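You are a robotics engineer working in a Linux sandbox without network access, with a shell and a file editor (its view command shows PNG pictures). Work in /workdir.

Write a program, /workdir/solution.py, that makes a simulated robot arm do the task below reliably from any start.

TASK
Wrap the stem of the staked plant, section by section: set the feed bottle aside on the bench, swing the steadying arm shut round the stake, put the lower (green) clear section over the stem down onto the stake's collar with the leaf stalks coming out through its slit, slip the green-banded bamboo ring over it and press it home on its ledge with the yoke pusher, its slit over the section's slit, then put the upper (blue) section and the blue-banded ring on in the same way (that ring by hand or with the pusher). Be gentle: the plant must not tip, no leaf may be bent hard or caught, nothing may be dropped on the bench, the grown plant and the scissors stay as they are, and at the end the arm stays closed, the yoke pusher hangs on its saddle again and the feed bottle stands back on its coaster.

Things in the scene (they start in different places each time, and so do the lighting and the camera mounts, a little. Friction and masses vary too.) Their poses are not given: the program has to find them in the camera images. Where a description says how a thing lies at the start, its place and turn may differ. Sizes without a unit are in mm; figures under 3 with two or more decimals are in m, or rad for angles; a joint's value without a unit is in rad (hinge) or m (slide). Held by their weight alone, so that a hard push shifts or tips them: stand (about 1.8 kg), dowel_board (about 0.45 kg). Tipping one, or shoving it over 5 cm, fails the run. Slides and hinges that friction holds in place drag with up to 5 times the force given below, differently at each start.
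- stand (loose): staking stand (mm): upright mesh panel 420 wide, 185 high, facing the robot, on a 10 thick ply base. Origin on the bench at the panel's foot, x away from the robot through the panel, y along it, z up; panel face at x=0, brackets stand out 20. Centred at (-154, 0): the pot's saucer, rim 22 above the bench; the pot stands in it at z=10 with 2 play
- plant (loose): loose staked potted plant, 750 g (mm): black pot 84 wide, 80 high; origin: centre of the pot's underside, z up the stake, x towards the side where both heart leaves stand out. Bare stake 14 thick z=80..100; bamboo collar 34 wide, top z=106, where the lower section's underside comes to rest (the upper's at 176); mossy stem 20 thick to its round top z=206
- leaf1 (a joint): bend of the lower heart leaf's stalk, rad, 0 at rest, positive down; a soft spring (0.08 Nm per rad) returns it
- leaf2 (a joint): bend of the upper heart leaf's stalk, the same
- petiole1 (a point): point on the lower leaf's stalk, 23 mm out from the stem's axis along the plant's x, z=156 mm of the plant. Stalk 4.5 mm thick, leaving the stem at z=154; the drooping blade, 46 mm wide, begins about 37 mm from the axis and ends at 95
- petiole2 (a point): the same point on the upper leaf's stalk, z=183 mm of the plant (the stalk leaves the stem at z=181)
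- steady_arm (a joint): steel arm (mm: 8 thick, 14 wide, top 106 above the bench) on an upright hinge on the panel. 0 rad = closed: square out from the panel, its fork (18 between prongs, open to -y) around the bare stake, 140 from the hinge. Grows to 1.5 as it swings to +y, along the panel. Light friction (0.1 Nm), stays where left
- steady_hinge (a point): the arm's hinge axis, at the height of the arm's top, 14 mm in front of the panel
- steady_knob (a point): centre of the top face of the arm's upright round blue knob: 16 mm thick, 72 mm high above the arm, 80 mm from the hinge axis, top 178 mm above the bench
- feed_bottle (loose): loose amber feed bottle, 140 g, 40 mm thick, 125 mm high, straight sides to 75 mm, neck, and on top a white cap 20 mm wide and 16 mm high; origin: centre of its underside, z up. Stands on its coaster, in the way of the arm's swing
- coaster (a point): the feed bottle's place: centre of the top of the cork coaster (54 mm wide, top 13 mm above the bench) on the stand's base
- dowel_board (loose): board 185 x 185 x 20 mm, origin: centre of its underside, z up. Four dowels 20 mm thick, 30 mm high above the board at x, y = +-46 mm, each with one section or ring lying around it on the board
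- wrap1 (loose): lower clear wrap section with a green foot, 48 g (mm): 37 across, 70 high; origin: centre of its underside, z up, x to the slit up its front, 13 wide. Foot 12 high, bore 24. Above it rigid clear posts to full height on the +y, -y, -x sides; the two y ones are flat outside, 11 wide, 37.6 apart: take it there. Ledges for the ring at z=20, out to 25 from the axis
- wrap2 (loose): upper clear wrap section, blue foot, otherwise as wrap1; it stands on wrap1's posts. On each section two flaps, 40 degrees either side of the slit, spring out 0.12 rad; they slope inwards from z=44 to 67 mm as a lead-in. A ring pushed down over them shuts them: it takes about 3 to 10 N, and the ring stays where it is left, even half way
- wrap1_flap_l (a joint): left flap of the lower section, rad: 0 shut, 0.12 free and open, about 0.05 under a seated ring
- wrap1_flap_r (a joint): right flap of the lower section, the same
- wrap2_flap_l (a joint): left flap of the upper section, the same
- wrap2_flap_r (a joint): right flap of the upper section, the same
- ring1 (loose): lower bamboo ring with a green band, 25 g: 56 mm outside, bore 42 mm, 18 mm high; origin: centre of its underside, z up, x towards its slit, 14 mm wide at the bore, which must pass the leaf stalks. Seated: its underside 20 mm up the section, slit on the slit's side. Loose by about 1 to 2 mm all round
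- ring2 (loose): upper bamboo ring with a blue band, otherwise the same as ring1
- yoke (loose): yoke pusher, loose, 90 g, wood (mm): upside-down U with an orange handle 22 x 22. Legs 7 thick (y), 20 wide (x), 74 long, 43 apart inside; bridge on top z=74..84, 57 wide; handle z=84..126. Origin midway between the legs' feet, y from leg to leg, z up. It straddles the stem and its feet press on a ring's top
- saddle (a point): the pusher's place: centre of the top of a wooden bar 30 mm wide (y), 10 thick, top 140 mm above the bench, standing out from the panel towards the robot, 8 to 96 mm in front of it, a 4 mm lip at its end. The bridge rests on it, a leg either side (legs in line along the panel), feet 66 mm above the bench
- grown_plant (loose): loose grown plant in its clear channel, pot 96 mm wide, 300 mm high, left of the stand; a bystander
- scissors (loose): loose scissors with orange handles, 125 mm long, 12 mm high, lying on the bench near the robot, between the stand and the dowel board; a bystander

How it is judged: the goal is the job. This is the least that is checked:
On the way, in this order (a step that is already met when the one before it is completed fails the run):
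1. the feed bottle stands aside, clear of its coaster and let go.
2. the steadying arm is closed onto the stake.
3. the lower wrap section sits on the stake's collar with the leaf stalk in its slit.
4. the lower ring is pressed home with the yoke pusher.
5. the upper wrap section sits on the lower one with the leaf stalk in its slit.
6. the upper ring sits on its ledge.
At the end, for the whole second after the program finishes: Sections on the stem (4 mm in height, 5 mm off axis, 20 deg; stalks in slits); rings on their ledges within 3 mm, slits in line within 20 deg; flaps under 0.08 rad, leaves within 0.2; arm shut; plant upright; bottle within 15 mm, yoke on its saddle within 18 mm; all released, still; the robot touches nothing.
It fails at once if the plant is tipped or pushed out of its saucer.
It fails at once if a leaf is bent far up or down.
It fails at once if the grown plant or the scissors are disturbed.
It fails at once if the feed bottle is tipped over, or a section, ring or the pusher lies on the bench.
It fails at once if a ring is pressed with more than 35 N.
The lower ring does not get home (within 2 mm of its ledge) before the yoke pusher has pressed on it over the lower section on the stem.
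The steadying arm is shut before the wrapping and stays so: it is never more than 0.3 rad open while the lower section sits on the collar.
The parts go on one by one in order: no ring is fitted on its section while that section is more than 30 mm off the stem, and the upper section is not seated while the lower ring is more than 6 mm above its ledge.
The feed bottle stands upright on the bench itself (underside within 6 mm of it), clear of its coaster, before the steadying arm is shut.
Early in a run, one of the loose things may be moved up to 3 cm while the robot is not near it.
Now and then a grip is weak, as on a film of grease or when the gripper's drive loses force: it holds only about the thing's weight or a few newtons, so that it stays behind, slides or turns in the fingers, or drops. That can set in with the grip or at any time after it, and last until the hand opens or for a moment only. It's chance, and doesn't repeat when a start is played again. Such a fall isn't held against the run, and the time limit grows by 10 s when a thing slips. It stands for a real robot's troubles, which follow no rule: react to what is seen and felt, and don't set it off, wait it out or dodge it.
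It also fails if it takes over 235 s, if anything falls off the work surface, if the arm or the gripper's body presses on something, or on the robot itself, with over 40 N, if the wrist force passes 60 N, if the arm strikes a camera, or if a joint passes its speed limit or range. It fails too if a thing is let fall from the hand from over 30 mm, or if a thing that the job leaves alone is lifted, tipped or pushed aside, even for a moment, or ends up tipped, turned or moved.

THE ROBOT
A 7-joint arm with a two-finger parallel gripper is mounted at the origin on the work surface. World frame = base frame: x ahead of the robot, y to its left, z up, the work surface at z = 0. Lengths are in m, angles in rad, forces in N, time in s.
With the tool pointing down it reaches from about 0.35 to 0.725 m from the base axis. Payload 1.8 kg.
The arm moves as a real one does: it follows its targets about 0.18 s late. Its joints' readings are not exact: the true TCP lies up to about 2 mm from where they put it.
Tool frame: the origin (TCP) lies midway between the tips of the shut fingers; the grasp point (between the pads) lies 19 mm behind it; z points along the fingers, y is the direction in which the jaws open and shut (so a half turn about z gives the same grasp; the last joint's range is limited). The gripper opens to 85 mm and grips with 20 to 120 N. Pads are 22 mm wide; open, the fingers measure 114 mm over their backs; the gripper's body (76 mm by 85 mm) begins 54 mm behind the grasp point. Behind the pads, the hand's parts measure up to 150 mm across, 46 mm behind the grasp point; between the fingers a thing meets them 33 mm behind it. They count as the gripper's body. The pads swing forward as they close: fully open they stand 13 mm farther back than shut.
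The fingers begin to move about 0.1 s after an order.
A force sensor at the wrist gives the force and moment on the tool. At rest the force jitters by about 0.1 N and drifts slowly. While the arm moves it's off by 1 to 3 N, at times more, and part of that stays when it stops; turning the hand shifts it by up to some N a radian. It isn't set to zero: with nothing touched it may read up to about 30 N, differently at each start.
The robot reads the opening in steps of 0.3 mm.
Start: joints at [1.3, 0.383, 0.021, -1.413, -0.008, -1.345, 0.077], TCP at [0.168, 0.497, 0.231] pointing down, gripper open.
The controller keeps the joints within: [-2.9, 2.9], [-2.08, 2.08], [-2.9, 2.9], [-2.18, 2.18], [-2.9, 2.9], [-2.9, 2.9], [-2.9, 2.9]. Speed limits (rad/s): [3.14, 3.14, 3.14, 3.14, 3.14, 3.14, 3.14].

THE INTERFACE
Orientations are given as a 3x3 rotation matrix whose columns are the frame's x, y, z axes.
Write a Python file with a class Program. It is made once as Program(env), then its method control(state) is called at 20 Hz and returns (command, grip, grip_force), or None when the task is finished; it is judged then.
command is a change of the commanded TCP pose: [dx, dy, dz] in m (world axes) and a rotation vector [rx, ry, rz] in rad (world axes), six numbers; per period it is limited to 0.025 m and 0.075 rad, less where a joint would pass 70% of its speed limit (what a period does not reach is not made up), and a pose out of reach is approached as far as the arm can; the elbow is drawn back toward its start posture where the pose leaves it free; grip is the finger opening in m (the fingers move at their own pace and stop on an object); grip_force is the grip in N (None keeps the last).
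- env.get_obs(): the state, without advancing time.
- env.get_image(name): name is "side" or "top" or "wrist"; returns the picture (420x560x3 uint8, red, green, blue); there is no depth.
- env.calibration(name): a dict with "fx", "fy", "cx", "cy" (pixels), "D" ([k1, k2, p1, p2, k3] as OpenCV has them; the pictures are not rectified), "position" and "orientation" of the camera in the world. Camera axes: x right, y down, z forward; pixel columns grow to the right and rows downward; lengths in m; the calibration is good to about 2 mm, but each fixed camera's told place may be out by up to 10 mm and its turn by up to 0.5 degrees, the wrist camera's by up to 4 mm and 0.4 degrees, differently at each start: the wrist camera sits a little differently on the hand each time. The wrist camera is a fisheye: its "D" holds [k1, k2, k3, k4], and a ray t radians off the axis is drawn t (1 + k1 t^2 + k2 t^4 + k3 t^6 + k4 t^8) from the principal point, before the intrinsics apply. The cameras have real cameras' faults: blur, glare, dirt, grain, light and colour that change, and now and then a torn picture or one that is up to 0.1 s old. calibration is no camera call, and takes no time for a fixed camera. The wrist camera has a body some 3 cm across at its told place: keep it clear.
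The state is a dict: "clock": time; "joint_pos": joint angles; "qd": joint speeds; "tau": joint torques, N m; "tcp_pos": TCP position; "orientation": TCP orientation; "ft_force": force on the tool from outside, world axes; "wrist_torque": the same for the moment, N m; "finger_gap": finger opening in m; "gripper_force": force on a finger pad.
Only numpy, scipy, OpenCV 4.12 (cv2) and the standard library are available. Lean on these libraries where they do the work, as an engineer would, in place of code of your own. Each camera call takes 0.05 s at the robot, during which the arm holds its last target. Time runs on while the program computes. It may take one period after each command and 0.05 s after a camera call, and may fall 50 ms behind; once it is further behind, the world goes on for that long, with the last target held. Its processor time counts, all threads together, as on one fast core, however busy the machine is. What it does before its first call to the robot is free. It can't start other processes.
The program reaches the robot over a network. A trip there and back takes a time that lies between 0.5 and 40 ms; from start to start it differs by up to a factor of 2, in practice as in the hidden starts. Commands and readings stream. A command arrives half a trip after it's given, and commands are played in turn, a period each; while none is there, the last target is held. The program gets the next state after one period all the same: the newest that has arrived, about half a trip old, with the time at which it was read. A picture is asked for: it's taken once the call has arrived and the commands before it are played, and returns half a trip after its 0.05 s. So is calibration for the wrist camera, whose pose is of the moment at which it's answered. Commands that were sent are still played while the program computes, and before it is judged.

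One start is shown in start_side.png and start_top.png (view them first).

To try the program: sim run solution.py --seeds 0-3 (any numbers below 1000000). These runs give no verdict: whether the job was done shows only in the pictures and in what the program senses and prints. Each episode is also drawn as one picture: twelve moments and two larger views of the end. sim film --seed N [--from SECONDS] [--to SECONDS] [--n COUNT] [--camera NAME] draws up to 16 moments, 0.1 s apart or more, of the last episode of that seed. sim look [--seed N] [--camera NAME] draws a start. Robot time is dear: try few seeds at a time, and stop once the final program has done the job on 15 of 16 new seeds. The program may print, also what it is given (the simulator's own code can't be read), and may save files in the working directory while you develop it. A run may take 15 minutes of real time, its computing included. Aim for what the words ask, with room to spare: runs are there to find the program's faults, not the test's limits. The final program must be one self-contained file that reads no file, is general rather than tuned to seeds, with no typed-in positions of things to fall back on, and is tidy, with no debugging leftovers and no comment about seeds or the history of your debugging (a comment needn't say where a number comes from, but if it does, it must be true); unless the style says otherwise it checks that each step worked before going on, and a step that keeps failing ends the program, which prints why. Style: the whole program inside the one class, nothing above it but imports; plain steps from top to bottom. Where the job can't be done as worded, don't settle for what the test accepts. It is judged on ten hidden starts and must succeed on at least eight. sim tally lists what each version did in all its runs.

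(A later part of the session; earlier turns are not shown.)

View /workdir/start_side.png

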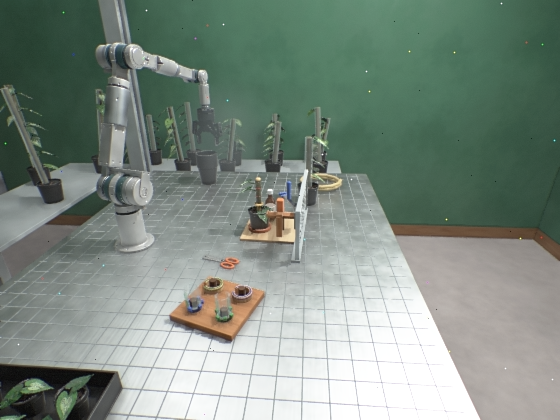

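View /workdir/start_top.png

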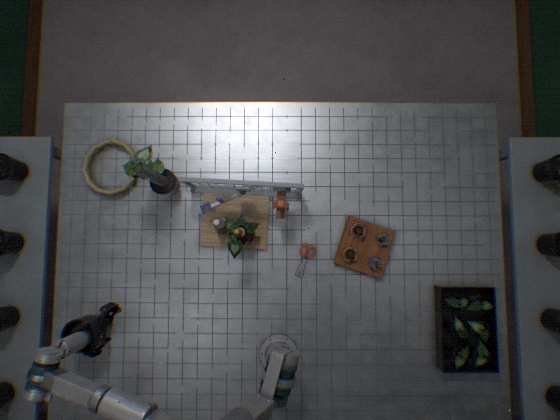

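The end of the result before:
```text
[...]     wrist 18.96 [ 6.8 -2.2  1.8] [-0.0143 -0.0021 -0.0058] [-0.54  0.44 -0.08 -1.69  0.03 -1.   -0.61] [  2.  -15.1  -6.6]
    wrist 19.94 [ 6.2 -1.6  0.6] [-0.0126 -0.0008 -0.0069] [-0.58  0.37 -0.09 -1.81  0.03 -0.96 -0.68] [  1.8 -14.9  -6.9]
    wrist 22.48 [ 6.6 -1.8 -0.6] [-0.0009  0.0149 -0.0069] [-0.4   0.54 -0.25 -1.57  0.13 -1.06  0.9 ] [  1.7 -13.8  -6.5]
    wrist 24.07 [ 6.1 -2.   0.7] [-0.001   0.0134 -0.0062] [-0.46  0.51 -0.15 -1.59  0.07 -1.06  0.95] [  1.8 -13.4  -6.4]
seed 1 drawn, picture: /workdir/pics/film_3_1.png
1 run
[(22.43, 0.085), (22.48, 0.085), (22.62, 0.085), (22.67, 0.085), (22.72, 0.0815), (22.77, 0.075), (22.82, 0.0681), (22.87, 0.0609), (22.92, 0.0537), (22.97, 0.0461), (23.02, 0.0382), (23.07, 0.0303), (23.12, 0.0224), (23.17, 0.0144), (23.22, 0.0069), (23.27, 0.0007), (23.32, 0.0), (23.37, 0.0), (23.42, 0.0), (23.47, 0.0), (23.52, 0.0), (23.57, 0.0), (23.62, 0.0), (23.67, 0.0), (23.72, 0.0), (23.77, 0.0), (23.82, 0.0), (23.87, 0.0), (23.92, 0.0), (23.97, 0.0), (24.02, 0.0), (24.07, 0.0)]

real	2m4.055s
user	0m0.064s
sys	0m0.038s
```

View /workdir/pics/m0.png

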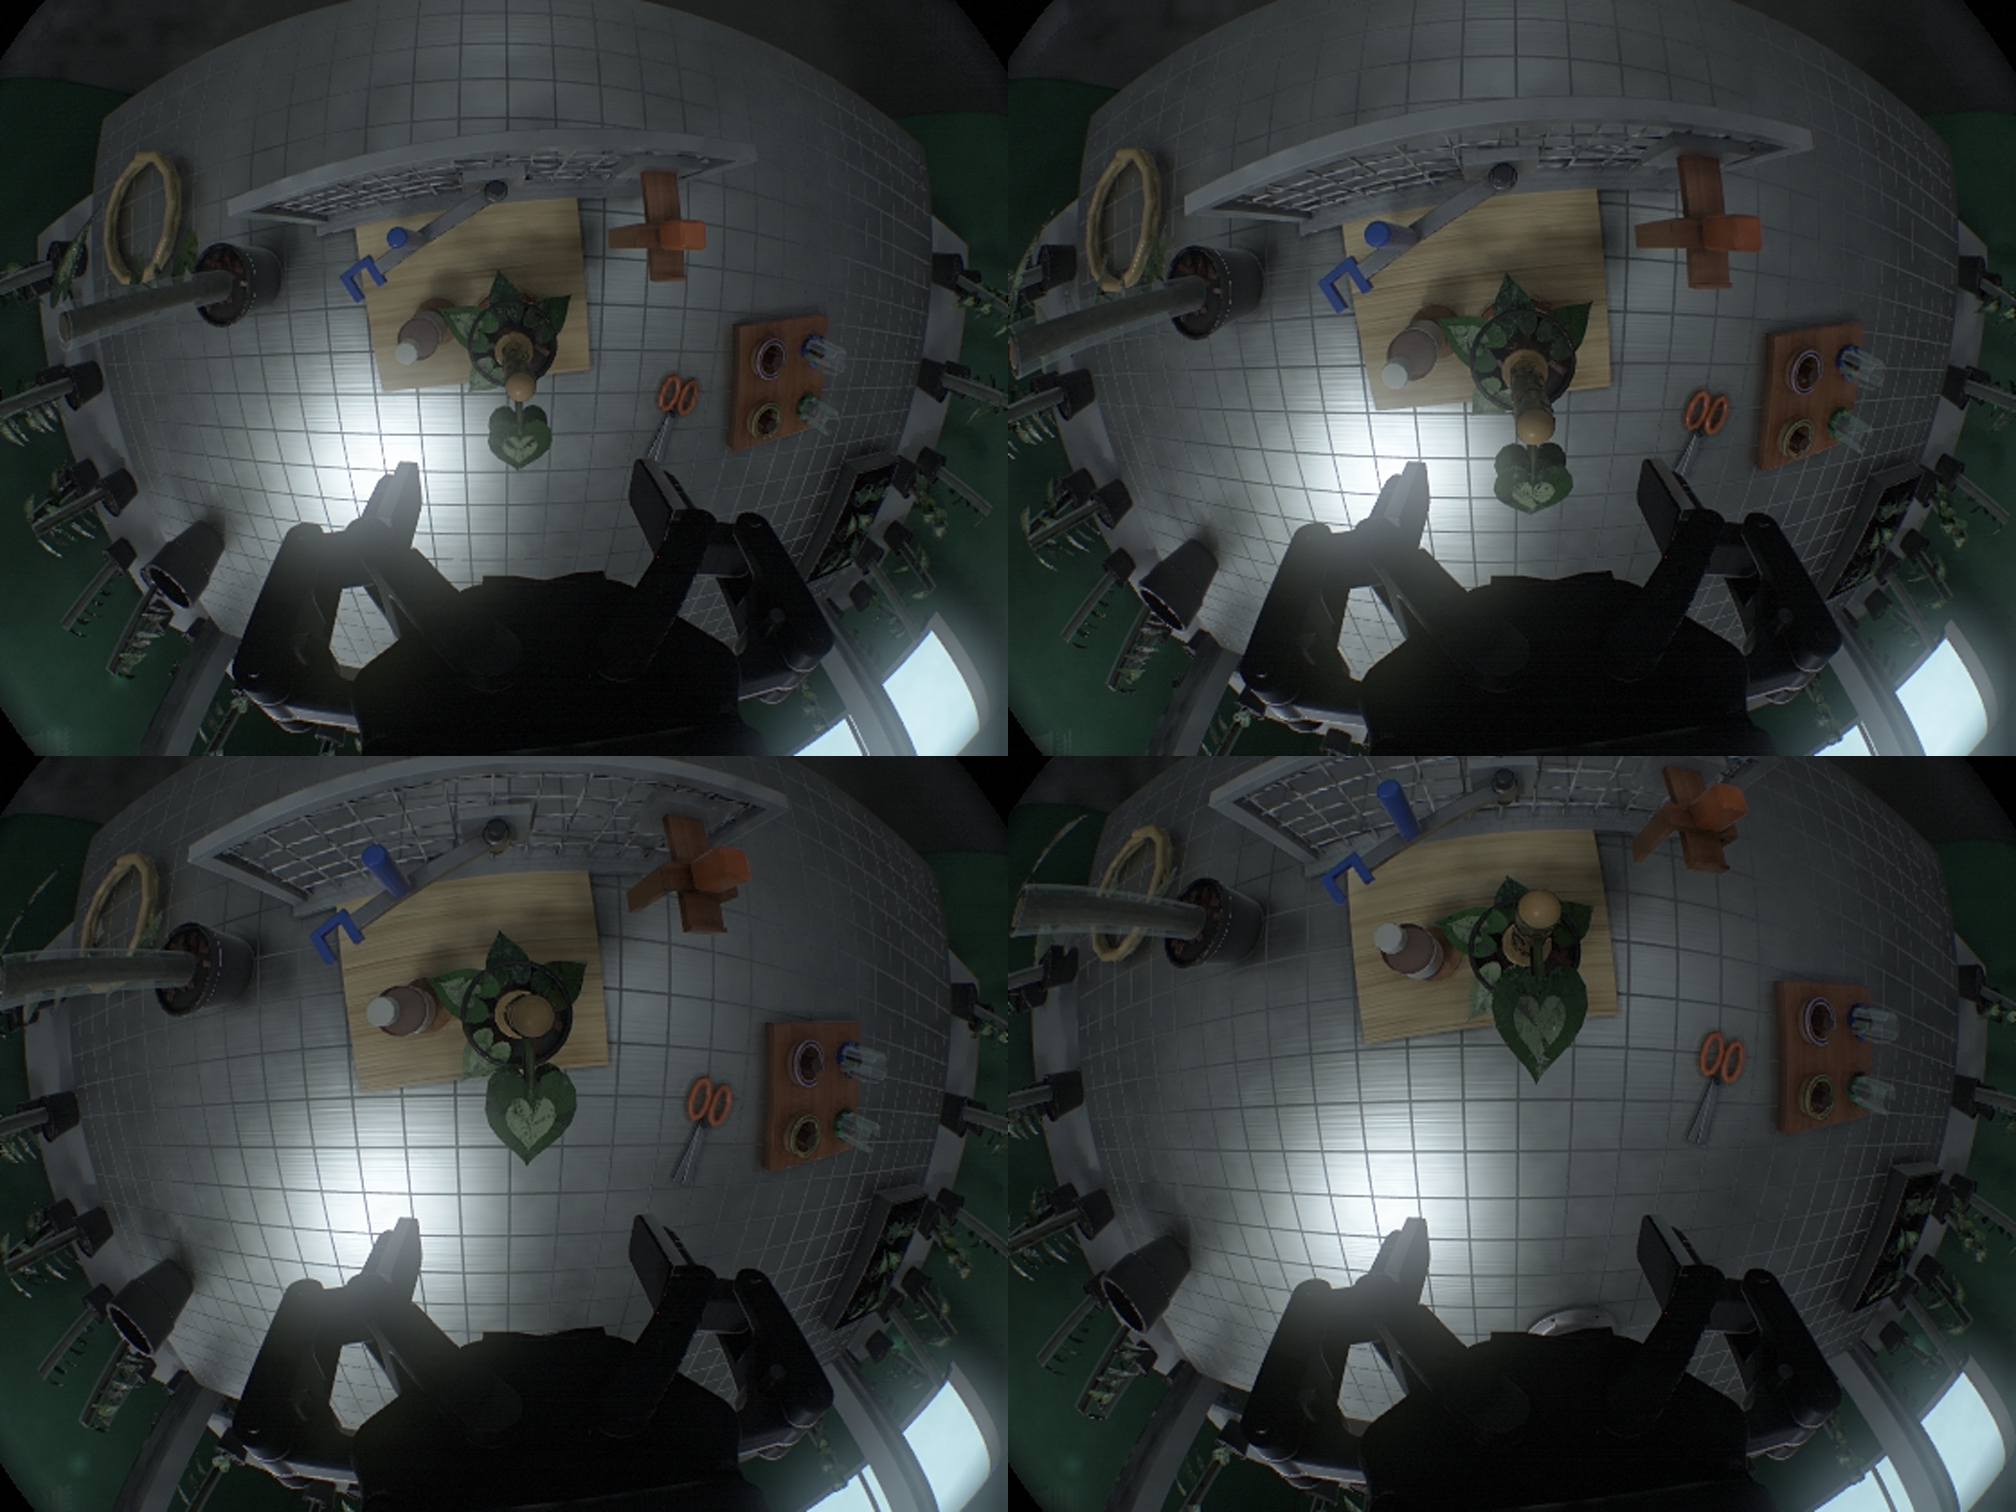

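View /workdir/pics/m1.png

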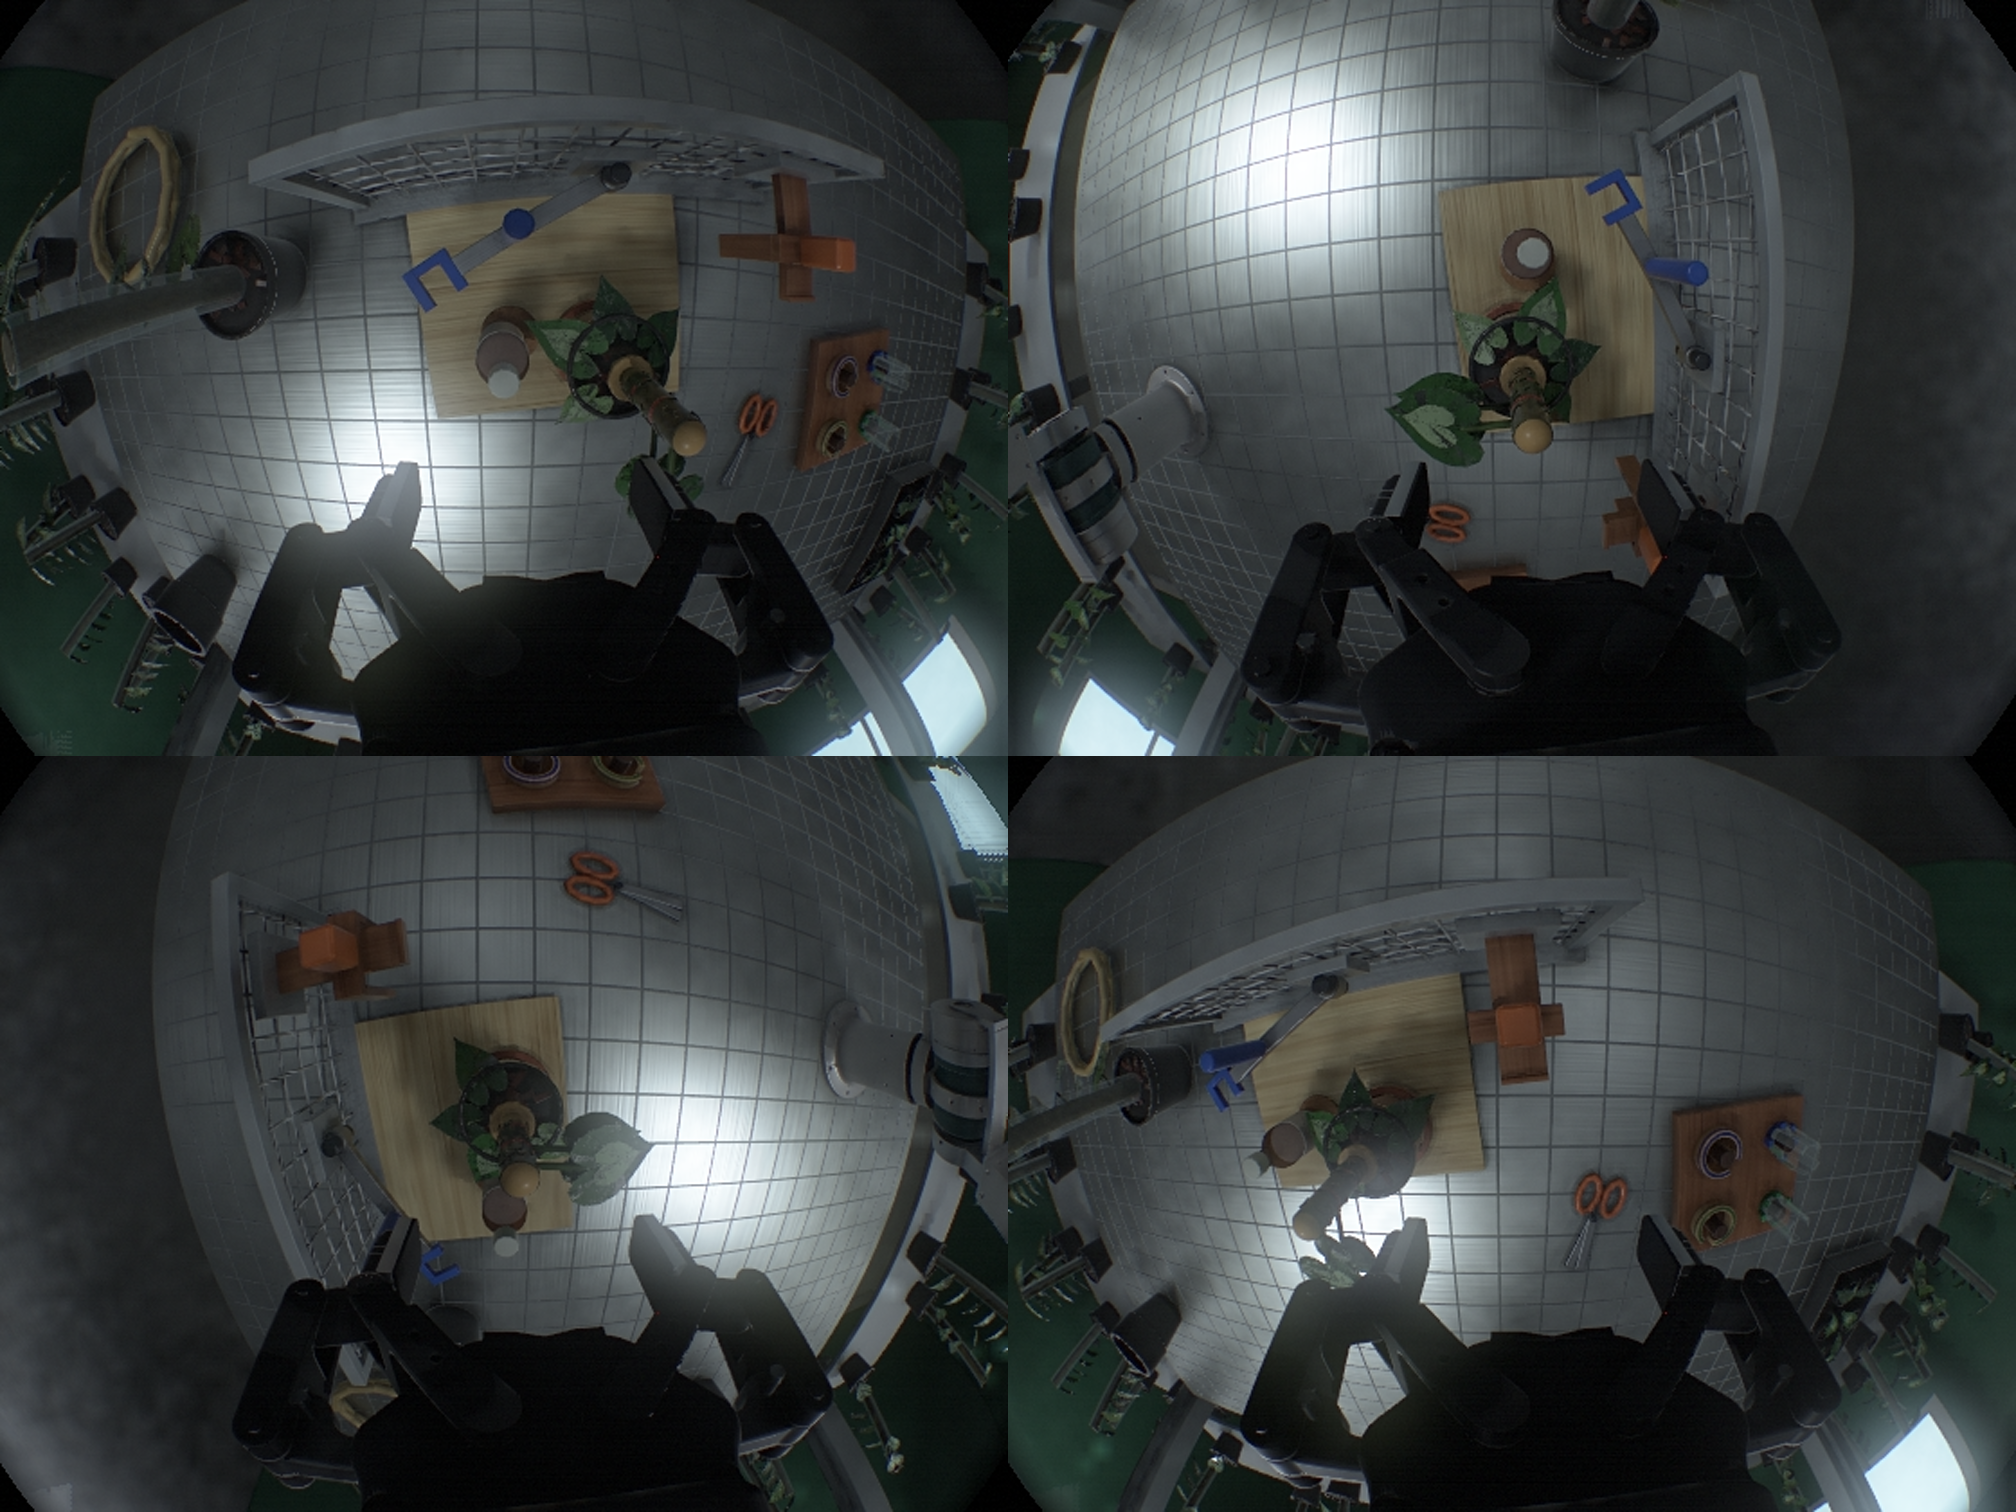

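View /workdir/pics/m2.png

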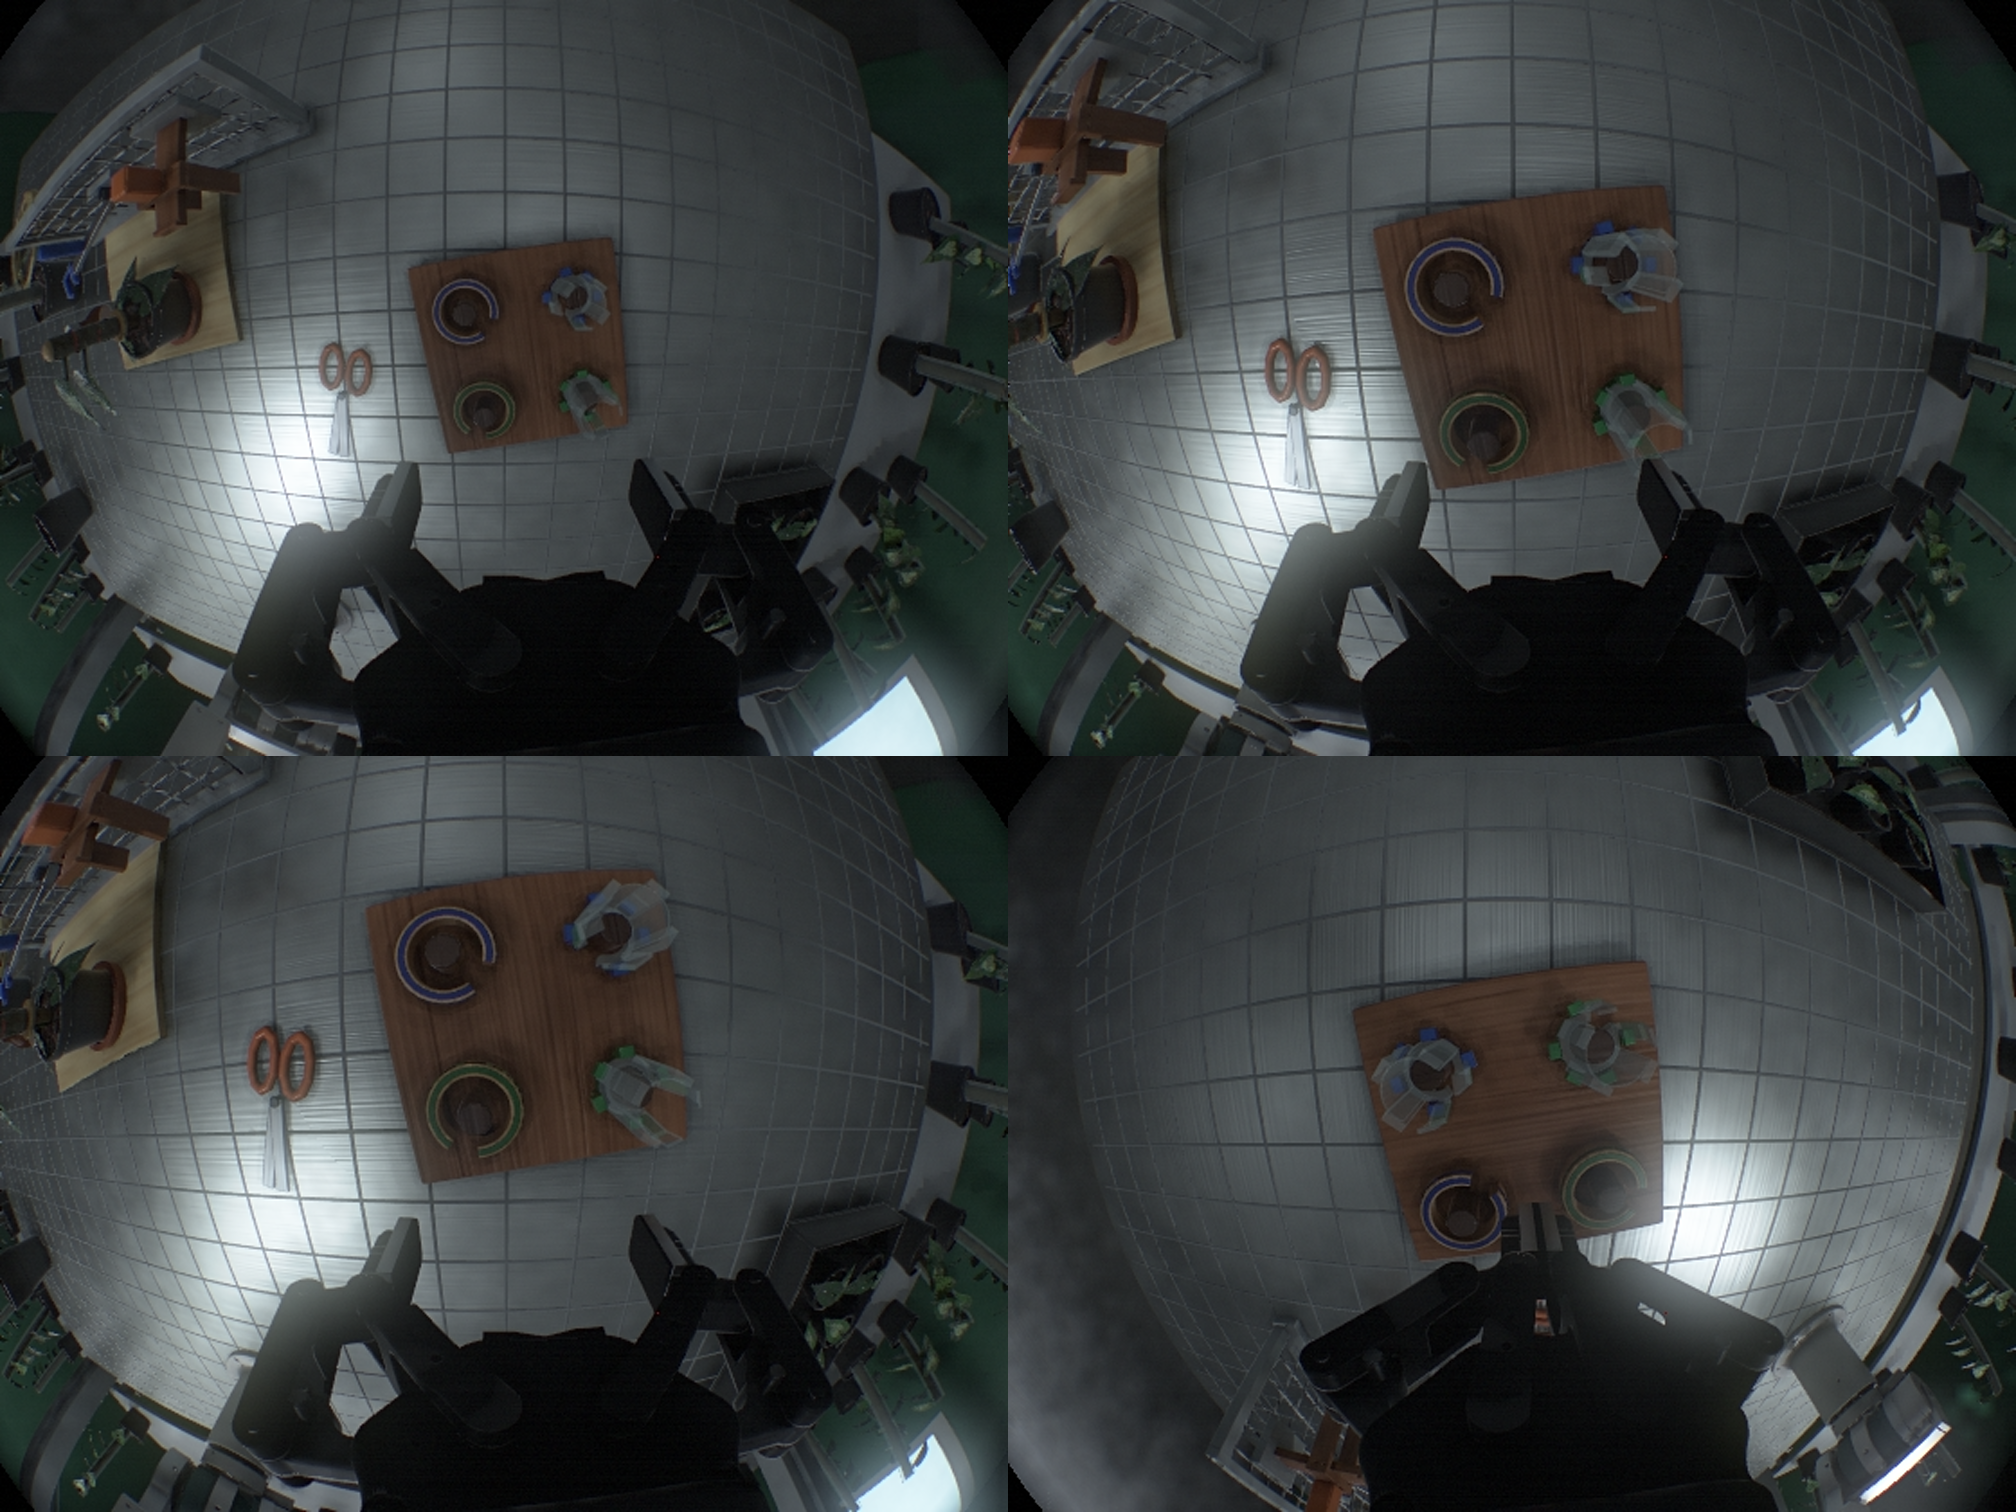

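```bash
cd /workdir; cat > dev/lib.py <<'E'
import numpy as np,cv2,pickle
np.set_printoptions(precision=4,suppress=True,linewidth=160)
def proj(c,P):
    q=(P-c['position'])@c['orientation']; r=np.hypot(q[...,0],q[...,1])+1e-12; t=np.arctan2(r,q[...,2]); k=c['D']
    if len(k)==4: s=t*(1+k[0]*t**2+k[1]*t**4+k[2]*t**6+k[3]*t**8)/r
    else:
        a=(r/q[...,2])**2; s=(1+k[0]*a+k[1]*a*a+k[4]*a**3)/q[...,2]
    return np.stack([c['fx']*q[...,0]*s+c['cx'],c['fy']*q[...,1]*s+c['cy']],-1)
def rect(im,c,ctr,half,n=600,gain=1.6,tick=.01):
    g=np.linspace(half,-half,n); X,Y=np.meshgrid(g,g,indexing='ij')
    uv=proj(c,np.stack([X+ctr[0],Y+ctr[1],X*0+ctr[2]],-1)).astype(np.float32)
    o=cv2.convertScaleAbs(cv2.remap(im,uv,None,cv2.INTER_CUBIC)[...,::-1],alpha=gain)
    for k in range(-int(half/tick),int(half/tick)+1):
        u=int(n/2+k*tick/half*n/2); l=16 if k%5==0 else 7
        cv2.line(o,(u,0),(u,l),(0,255,255));cv2.line(o,(0,u),(l,u),(0,255,255))
    return o
def mont(ims,k,f='pics/m.jpg'):
    ims=list(ims)
    while len(ims)%k: ims.append(ims[0]*0)
    cv2.imwrite('/workdir/'+f,np.vstack([np.hstack(ims[i:i+k]) for i in range(0,len(ims),k)]),[cv2.IMWRITE_JPEG_QUALITY,85])
E
cat > dev/a.py <<'E'
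from lib import *
S,L=pickle.load(open('data/e1.pkl','rb')); W=[(s[1],s[2]) for s in S[2:]]
mont([rect(*W[11],(.37,-.365,.04),.05,500),rect(*W[11],(.465,-.35,.04),.05,500),rect(*W[10],(.455,-.255,.038),.05,500),
rect(*W[2],(.52,.11,.01),.15,500),rect(*W[4],(.57,.16,.106),.1,500),rect(*W[7],(.58,-.04,.15),.1,500),
rect(*W[2],(.45,.085,.19),.075,500),rect(*W[5],(.47,.17,.138),.05,500),rect(*W[1],(.473,.085,.206),.05,500)],3)
for l in L[:3]+L[40:80]: print(round(l[0]['clock'],2),(l[0]['tcp_pos']-l[1])*1e3,l[0]['ft_force'])
E
python3 dev/a.py
```

View /workdir/pics/m.jpg

```text
0.0 [0. 0. 0.] [  2.3282 -14.8693  -6.7414]
0.17 [-1.2557  1.4098 -0.596 ] [  2.3141 -14.8627  -6.7603]
0.23 [-5.0633  5.4488 -2.5848] [  2.3537 -14.9454  -6.9031]
2.12 [-34.8256  76.5323  14.7765] [  1.0835 -13.1657  -6.4796]
2.17 [-32.4404  72.3766  14.2803] [  3.7116 -13.4608  -6.7451]
2.23 [-29.7622  65.8893  12.1888] [  3.7715 -13.8296  -7.2517]
2.27 [-25.9042  56.4417  10.0257] [  2.8411 -14.1767  -6.2244]
2.33 [-19.1108  42.7983   8.5161] [  2.8451 -15.3607  -6.9411]
2.38 [-11.9376  27.7126   7.1757] [  2.7871 -16.0276  -5.7254]
2.42 [-6.2338 16.4566  5.301 ] [  1.8061 -16.2633  -6.832 ]
2.48 [-1.8259  8.3525  3.9194] [  2.4221 -15.4813  -7.3525]
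2.52 [0.862  2.8868 3.0608] [  1.7339 -14.5658  -6.3721]
2.58 [ 2.7576 -1.2665  2.7307] [  1.9509 -14.7779  -7.0061]
2.62 [ 4.0395 -3.157   2.476 ] [  1.9619 -15.0862  -6.528 ]
2.67 [ 4.5767 -2.4833  1.9465] [  1.8682 -14.7867  -6.5963]
2.73 [ 4.8907 -1.4566  1.5164] [  1.5919 -14.5383  -6.9685]
2.77 [ 5.2911 -1.3431  1.2488] [  1.3325 -14.4075  -6.6979]
2.83 [ 5.7369 -1.5379  1.0451] [  1.5971 -14.5101  -6.8459]
2.88 [ 6.1074 -1.4137  0.7897] [  1.5076 -14.356   -6.8592]
3.02 [ 7.0307 -1.0587  2.4568] [  1.437  -14.5267  -6.7555]
3.07 [ 7.3324 -1.0525  8.9845] [  1.1908 -14.5567  -6.7154]
3.12 [ 7.8856 -1.1892 18.5138] [  1.8613 -14.4916  -5.8257]
3.17 [ 7.9014 -1.4874 27.7016] [  1.659  -14.6478  -5.5937]
3.22 [ 7.7456 -1.5162 34.2593] [  2.2093 -14.5223  -6.1305]
3.27 [ 7.4602 -1.2482 37.2022] [  1.6234 -14.4928  -6.6365]
3.32 [ 7.2837 -1.2445 36.0789] [  1.3397 -14.4989  -6.3563]
3.37 [ 6.9976 -1.4214 29.703 ] [  1.1429 -14.7244  -6.9824]
3.42 [ 6.6391 -1.0516 21.2484] [  2.3785 -14.3517  -6.8238]
3.47 [ 6.417  -0.8951 14.5687] [  1.7697 -14.542   -7.2757]
3.52 [ 6.3496 -1.0242 10.0374] [  1.1589 -14.2742  -7.2902]
3.57 [ 6.4087 -1.4677  7.0144] [  1.6178 -14.6185  -7.5918]
3.62 [ 6.3671 -1.6504  4.989 ] [  2.071  -14.7277  -7.371 ]
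3.67 [ 6.3756 -1.6677  3.6971] [  1.5847 -14.5458  -7.0428]
3.72 [ 6.3525 -1.7526  2.7487] [  1.7424 -14.5365  -7.0165]
3.77 [ 6.3214 -1.827   1.9928] [  1.7146 -14.1506  -7.3023]
3.82 [ 6.302  -1.8523  1.4   ] [  1.8444 -14.2141  -7.2233]
3.87 [ 6.2829 -1.8925  0.8651] [  1.5003 -14.2991  -7.1333]
4.0 [ 9.2704 -1.8824 -0.2724] [  1.543  -14.3758  -6.8081]
4.05 [17.9255 -1.9907 -0.6005] [  1.6204 -14.2839  -6.6499]
4.1 [30.1143 -2.0424 -0.965 ] [  2.7137 -13.9718  -7.2023]
4.15 [41.8306 -2.9349 -1.045 ] [  3.1819 -14.6226  -6.6157]
4.2 [50.7299 -3.9331 -0.7041] [  2.8326 -15.4932  -6.7522]
4.25 [54.2373 -3.8601 -0.386 ] [  2.6273 -15.6662  -6.9588]
```

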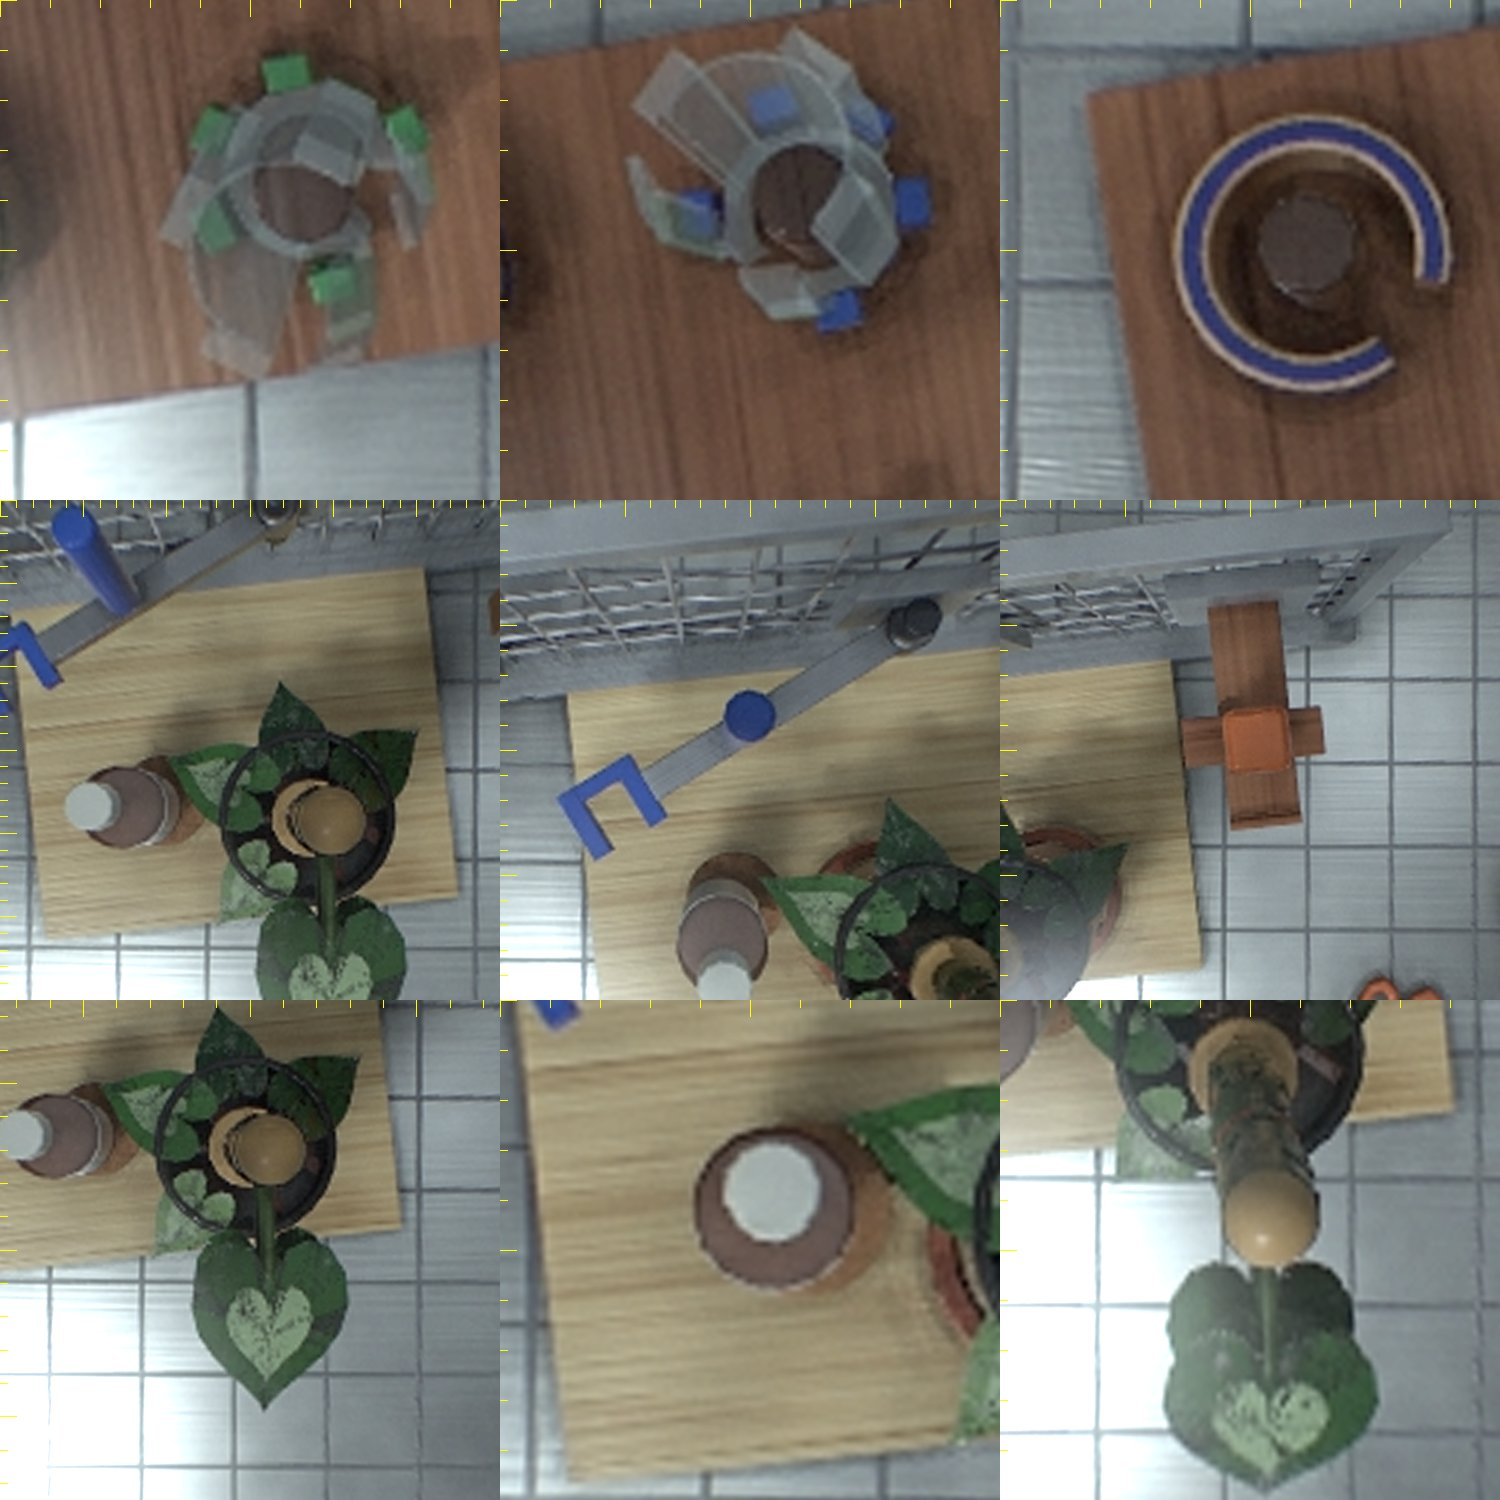

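```bash
cd /workdir; cat > dev/b.py <<'E'
from lib import *
from scipy.optimize import least_squares
from scipy.spatial.transform import Rotation as Rot
import itertools,time
S,L=pickle.load(open('data/e1.pkl','rb')); W=[(s[1],s[2]) for s in S[2:]]
c=W[0][1];K=np.array([[c['fx'],0,c['cx']],[0,c['fy'],c['cy']],[0,0,1]]);D=c['D']
ctr=np.array([.47,.08]);res=.002;n=400
def flat(im,c):
    A=np.array([[res,0,ctr[0]-res*n/2-c['position'][0]],[0,res,ctr[1]-res*n/2-c['position'][1]],[0,0,-c['position'][2]]])
    H=c['orientation'].T@A
    mx,my=cv2.fisheye.initUndistortRectifyMap(K,D,np.linalg.inv(H),np.eye(3),(n,n),cv2.CV_32FC1)
    g=np.log(cv2.remap(im.astype(np.float32).mean(2),mx,my,cv2.INTER_LINEAR)+10)
    g=cv2.GaussianBlur(g,(0,0),1)-cv2.GaussianBlur(g,(0,0),4)
    g=g/np.sqrt(cv2.GaussianBlur(g*g,(0,0),8)+1e-4)
    X,Y=np.meshgrid(np.arange(n),np.arange(n));X=(X-n/2)*res;Y=(Y-n/2)*res
    ok=(mx>15)&(mx<545)&(my>15)&((my<245)|((abs(mx-295)>180)&(my<400)))&~((X>-.1)&(X<.22)&(abs(Y)<.22))
    return np.clip(128+40*g,0,255).astype(np.uint8),ok,H
F=[flat(*w) for w in W[:8]]
M={}
for i,j in itertools.combinations(range(8),2):
    p=cv2.goodFeaturesToTrack(F[i][0],300,.1,12,mask=(F[i][1]&F[j][1]).astype(np.uint8),blockSize=7)
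    q,st,e=cv2.calcOpticalFlowPyrLK(F[i][0],F[j][0],p,None,winSize=(19,19),maxLevel=1)
    k=(st[:,0]>0)&(e[:,0]<18)&(np.linalg.norm((p-q)[:,0],axis=1)<8)
    M[i,j]=[np.c_[a[k,0],np.ones(k.sum())]@F[v][2].T for a,v in((p,i),(q,j))]
print({k:len(v[0]) for k,v in M.items()})
def pose(v,x):
    c=W[v][1];return c['position']+c['orientation']@x[:3],Rot.from_rotvec([x[6],x[7],0]).as_matrix()@c['orientation']@Rot.from_rotvec(x[3:6]).as_matrix()
def hit(v,r,x):
    p,R=pose(v,x);d=r@R.T;return p[:2]-d[:,:2]*p[2]/d[:,2:]
Rt=S[2][3]['orientation'].T@W[0][1]['orientation']
for wt in (.003,1e-6):
 for vs in [(1,5,6),(1,2,5,6),(2,4,5),(3,6,7),(0,1,2,3,4,7),range(8)]:
    def f(x): return np.r_[np.concatenate([(hit(i,M[i,j][0],x)-hit(j,M[i,j][1],x)).ravel() for i,j in itertools.combinations(vs,2)])/.0005,x/np.array([.004]*3+[.007]*3+[wt]*2)]
    r=least_squares(f,np.zeros(8),loss='soft_l1',x_scale=.001);r=least_squares(f,r.x,loss='cauchy',x_scale=.001)
    print(vs,Rt@r.x[:3]*1e3,r.x[3:]*1e3,np.median(abs(f(0*r.x)))*.5,np.median(abs(r.fun))*.5)
    if wt>.001: x=r.x
C=[dict(W[v][1],position=pose(v,x)[0],orientation=pose(v,x)[1]) for v in range(13)]
pickle.dump([(W[v][0],C[v]) for v in range(13)],open('data/e1c.pkl','wb'))
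mont([rect(W[v][0],C[v],(.478,.083,.206),.02,300) for v in range(8)]+[rect(W[v][0],C[v],(.484,.166,.138),.02,300) for v in range(8)]+[cv2.resize(cv2.cvtColor(F[v][0],8),(300,300)) for v in (1,2,5,6)],4)
E
python3 dev/b.py
```

View /workdir/pics/m.jpg

```text
{(0, 1): 72, (0, 2): 34, (0, 3): 30, (0, 4): 57, (0, 5): 16, (0, 6): 26, (0, 7): 59, (1, 2): 26, (1, 3): 24, (1, 4): 50, (1, 5): 12, (1, 6): 20, (1, 7): 47, (2, 3): 67, (2, 4): 25, (2, 5): 29, (2, 6): 25, (2, 7): 26, (3, 4): 25, (3, 5): 39, (3, 6): 40, (3, 7): 27, (4, 5): 11, (4, 6): 5, (4, 7): 23, (5, 6): 17, (5, 7): 17, (6, 7): 26}
(1, 5, 6) [-68.3527  11.4212 315.2551] [-6.7342 -1.1449  0.3722 -0.9656 21.7344] 3.5475730895996866 0.23533608721202498
(1, 2, 5, 6) [0.187  3.1816 3.7028] [ 0.5678  1.1388 -0.1924 -0.6653  0.9462] 3.042831420898458 0.3190478737943869
(2, 4, 5) [ 1.0601  2.7293 -0.7235] [ 0.6784  4.2362 -3.4136  6.7792 -2.3097] 2.9261627197264826 0.21292176998016776
(3, 6, 7) [-0.2488  2.9609  2.4551] [ 1.0987  1.9069 -2.0403  4.2768  0.1075] 2.8039474487304012 0.26807379722461333
(0, 1, 2, 3, 4, 7) [134.2359 180.0662   3.7761] [ 1.6589 -2.0173 -4.4351  0.3965  0.2398] 0.6248168945311994 0.5077621351852988
range(0, 8) [0.1272 3.8198 1.3055] [ 1.3872  0.2413 -1.782   1.6026  0.4363] 1.0745086669922825 0.5449395223341424
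(1, 5, 6) [-51.8704   9.693  243.9024] [-8.6456 -0.8767  0.3548  0.      0.    ] 3.5475730895996866 0.2771703037173674
(1, 2, 5, 6) [0.192  3.2178 3.5851] [ 0.5753  0.9449  0.4082 -0.      0.    ] 3.042831420898458 0.3234101265331413
(2, 4, 5) [ 1.1765  3.2157 -1.953 ] [ 0.5688  3.9549 -6.9083  0.     -0.    ] 2.9261627197264826 0.22064708180083437
(3, 6, 7) [0.8081 3.8137 2.4234] [-1.2701  0.1535 -2.8274  0.      0.    ] 2.8039474487304012 0.32764920960709487
(0, 1, 2, 3, 4, 7) [134.3571 180.2276   3.7784] [ 1.4176 -2.3902 -4.5652  0.      0.    ] 0.6248168945311994 0.507721640879883
range(0, 8) [0.3855 4.2306 1.2152] [ 0.8315 -0.5588 -2.1918  0.      0.    ] 1.0745086669922825 0.5447037263433887
```

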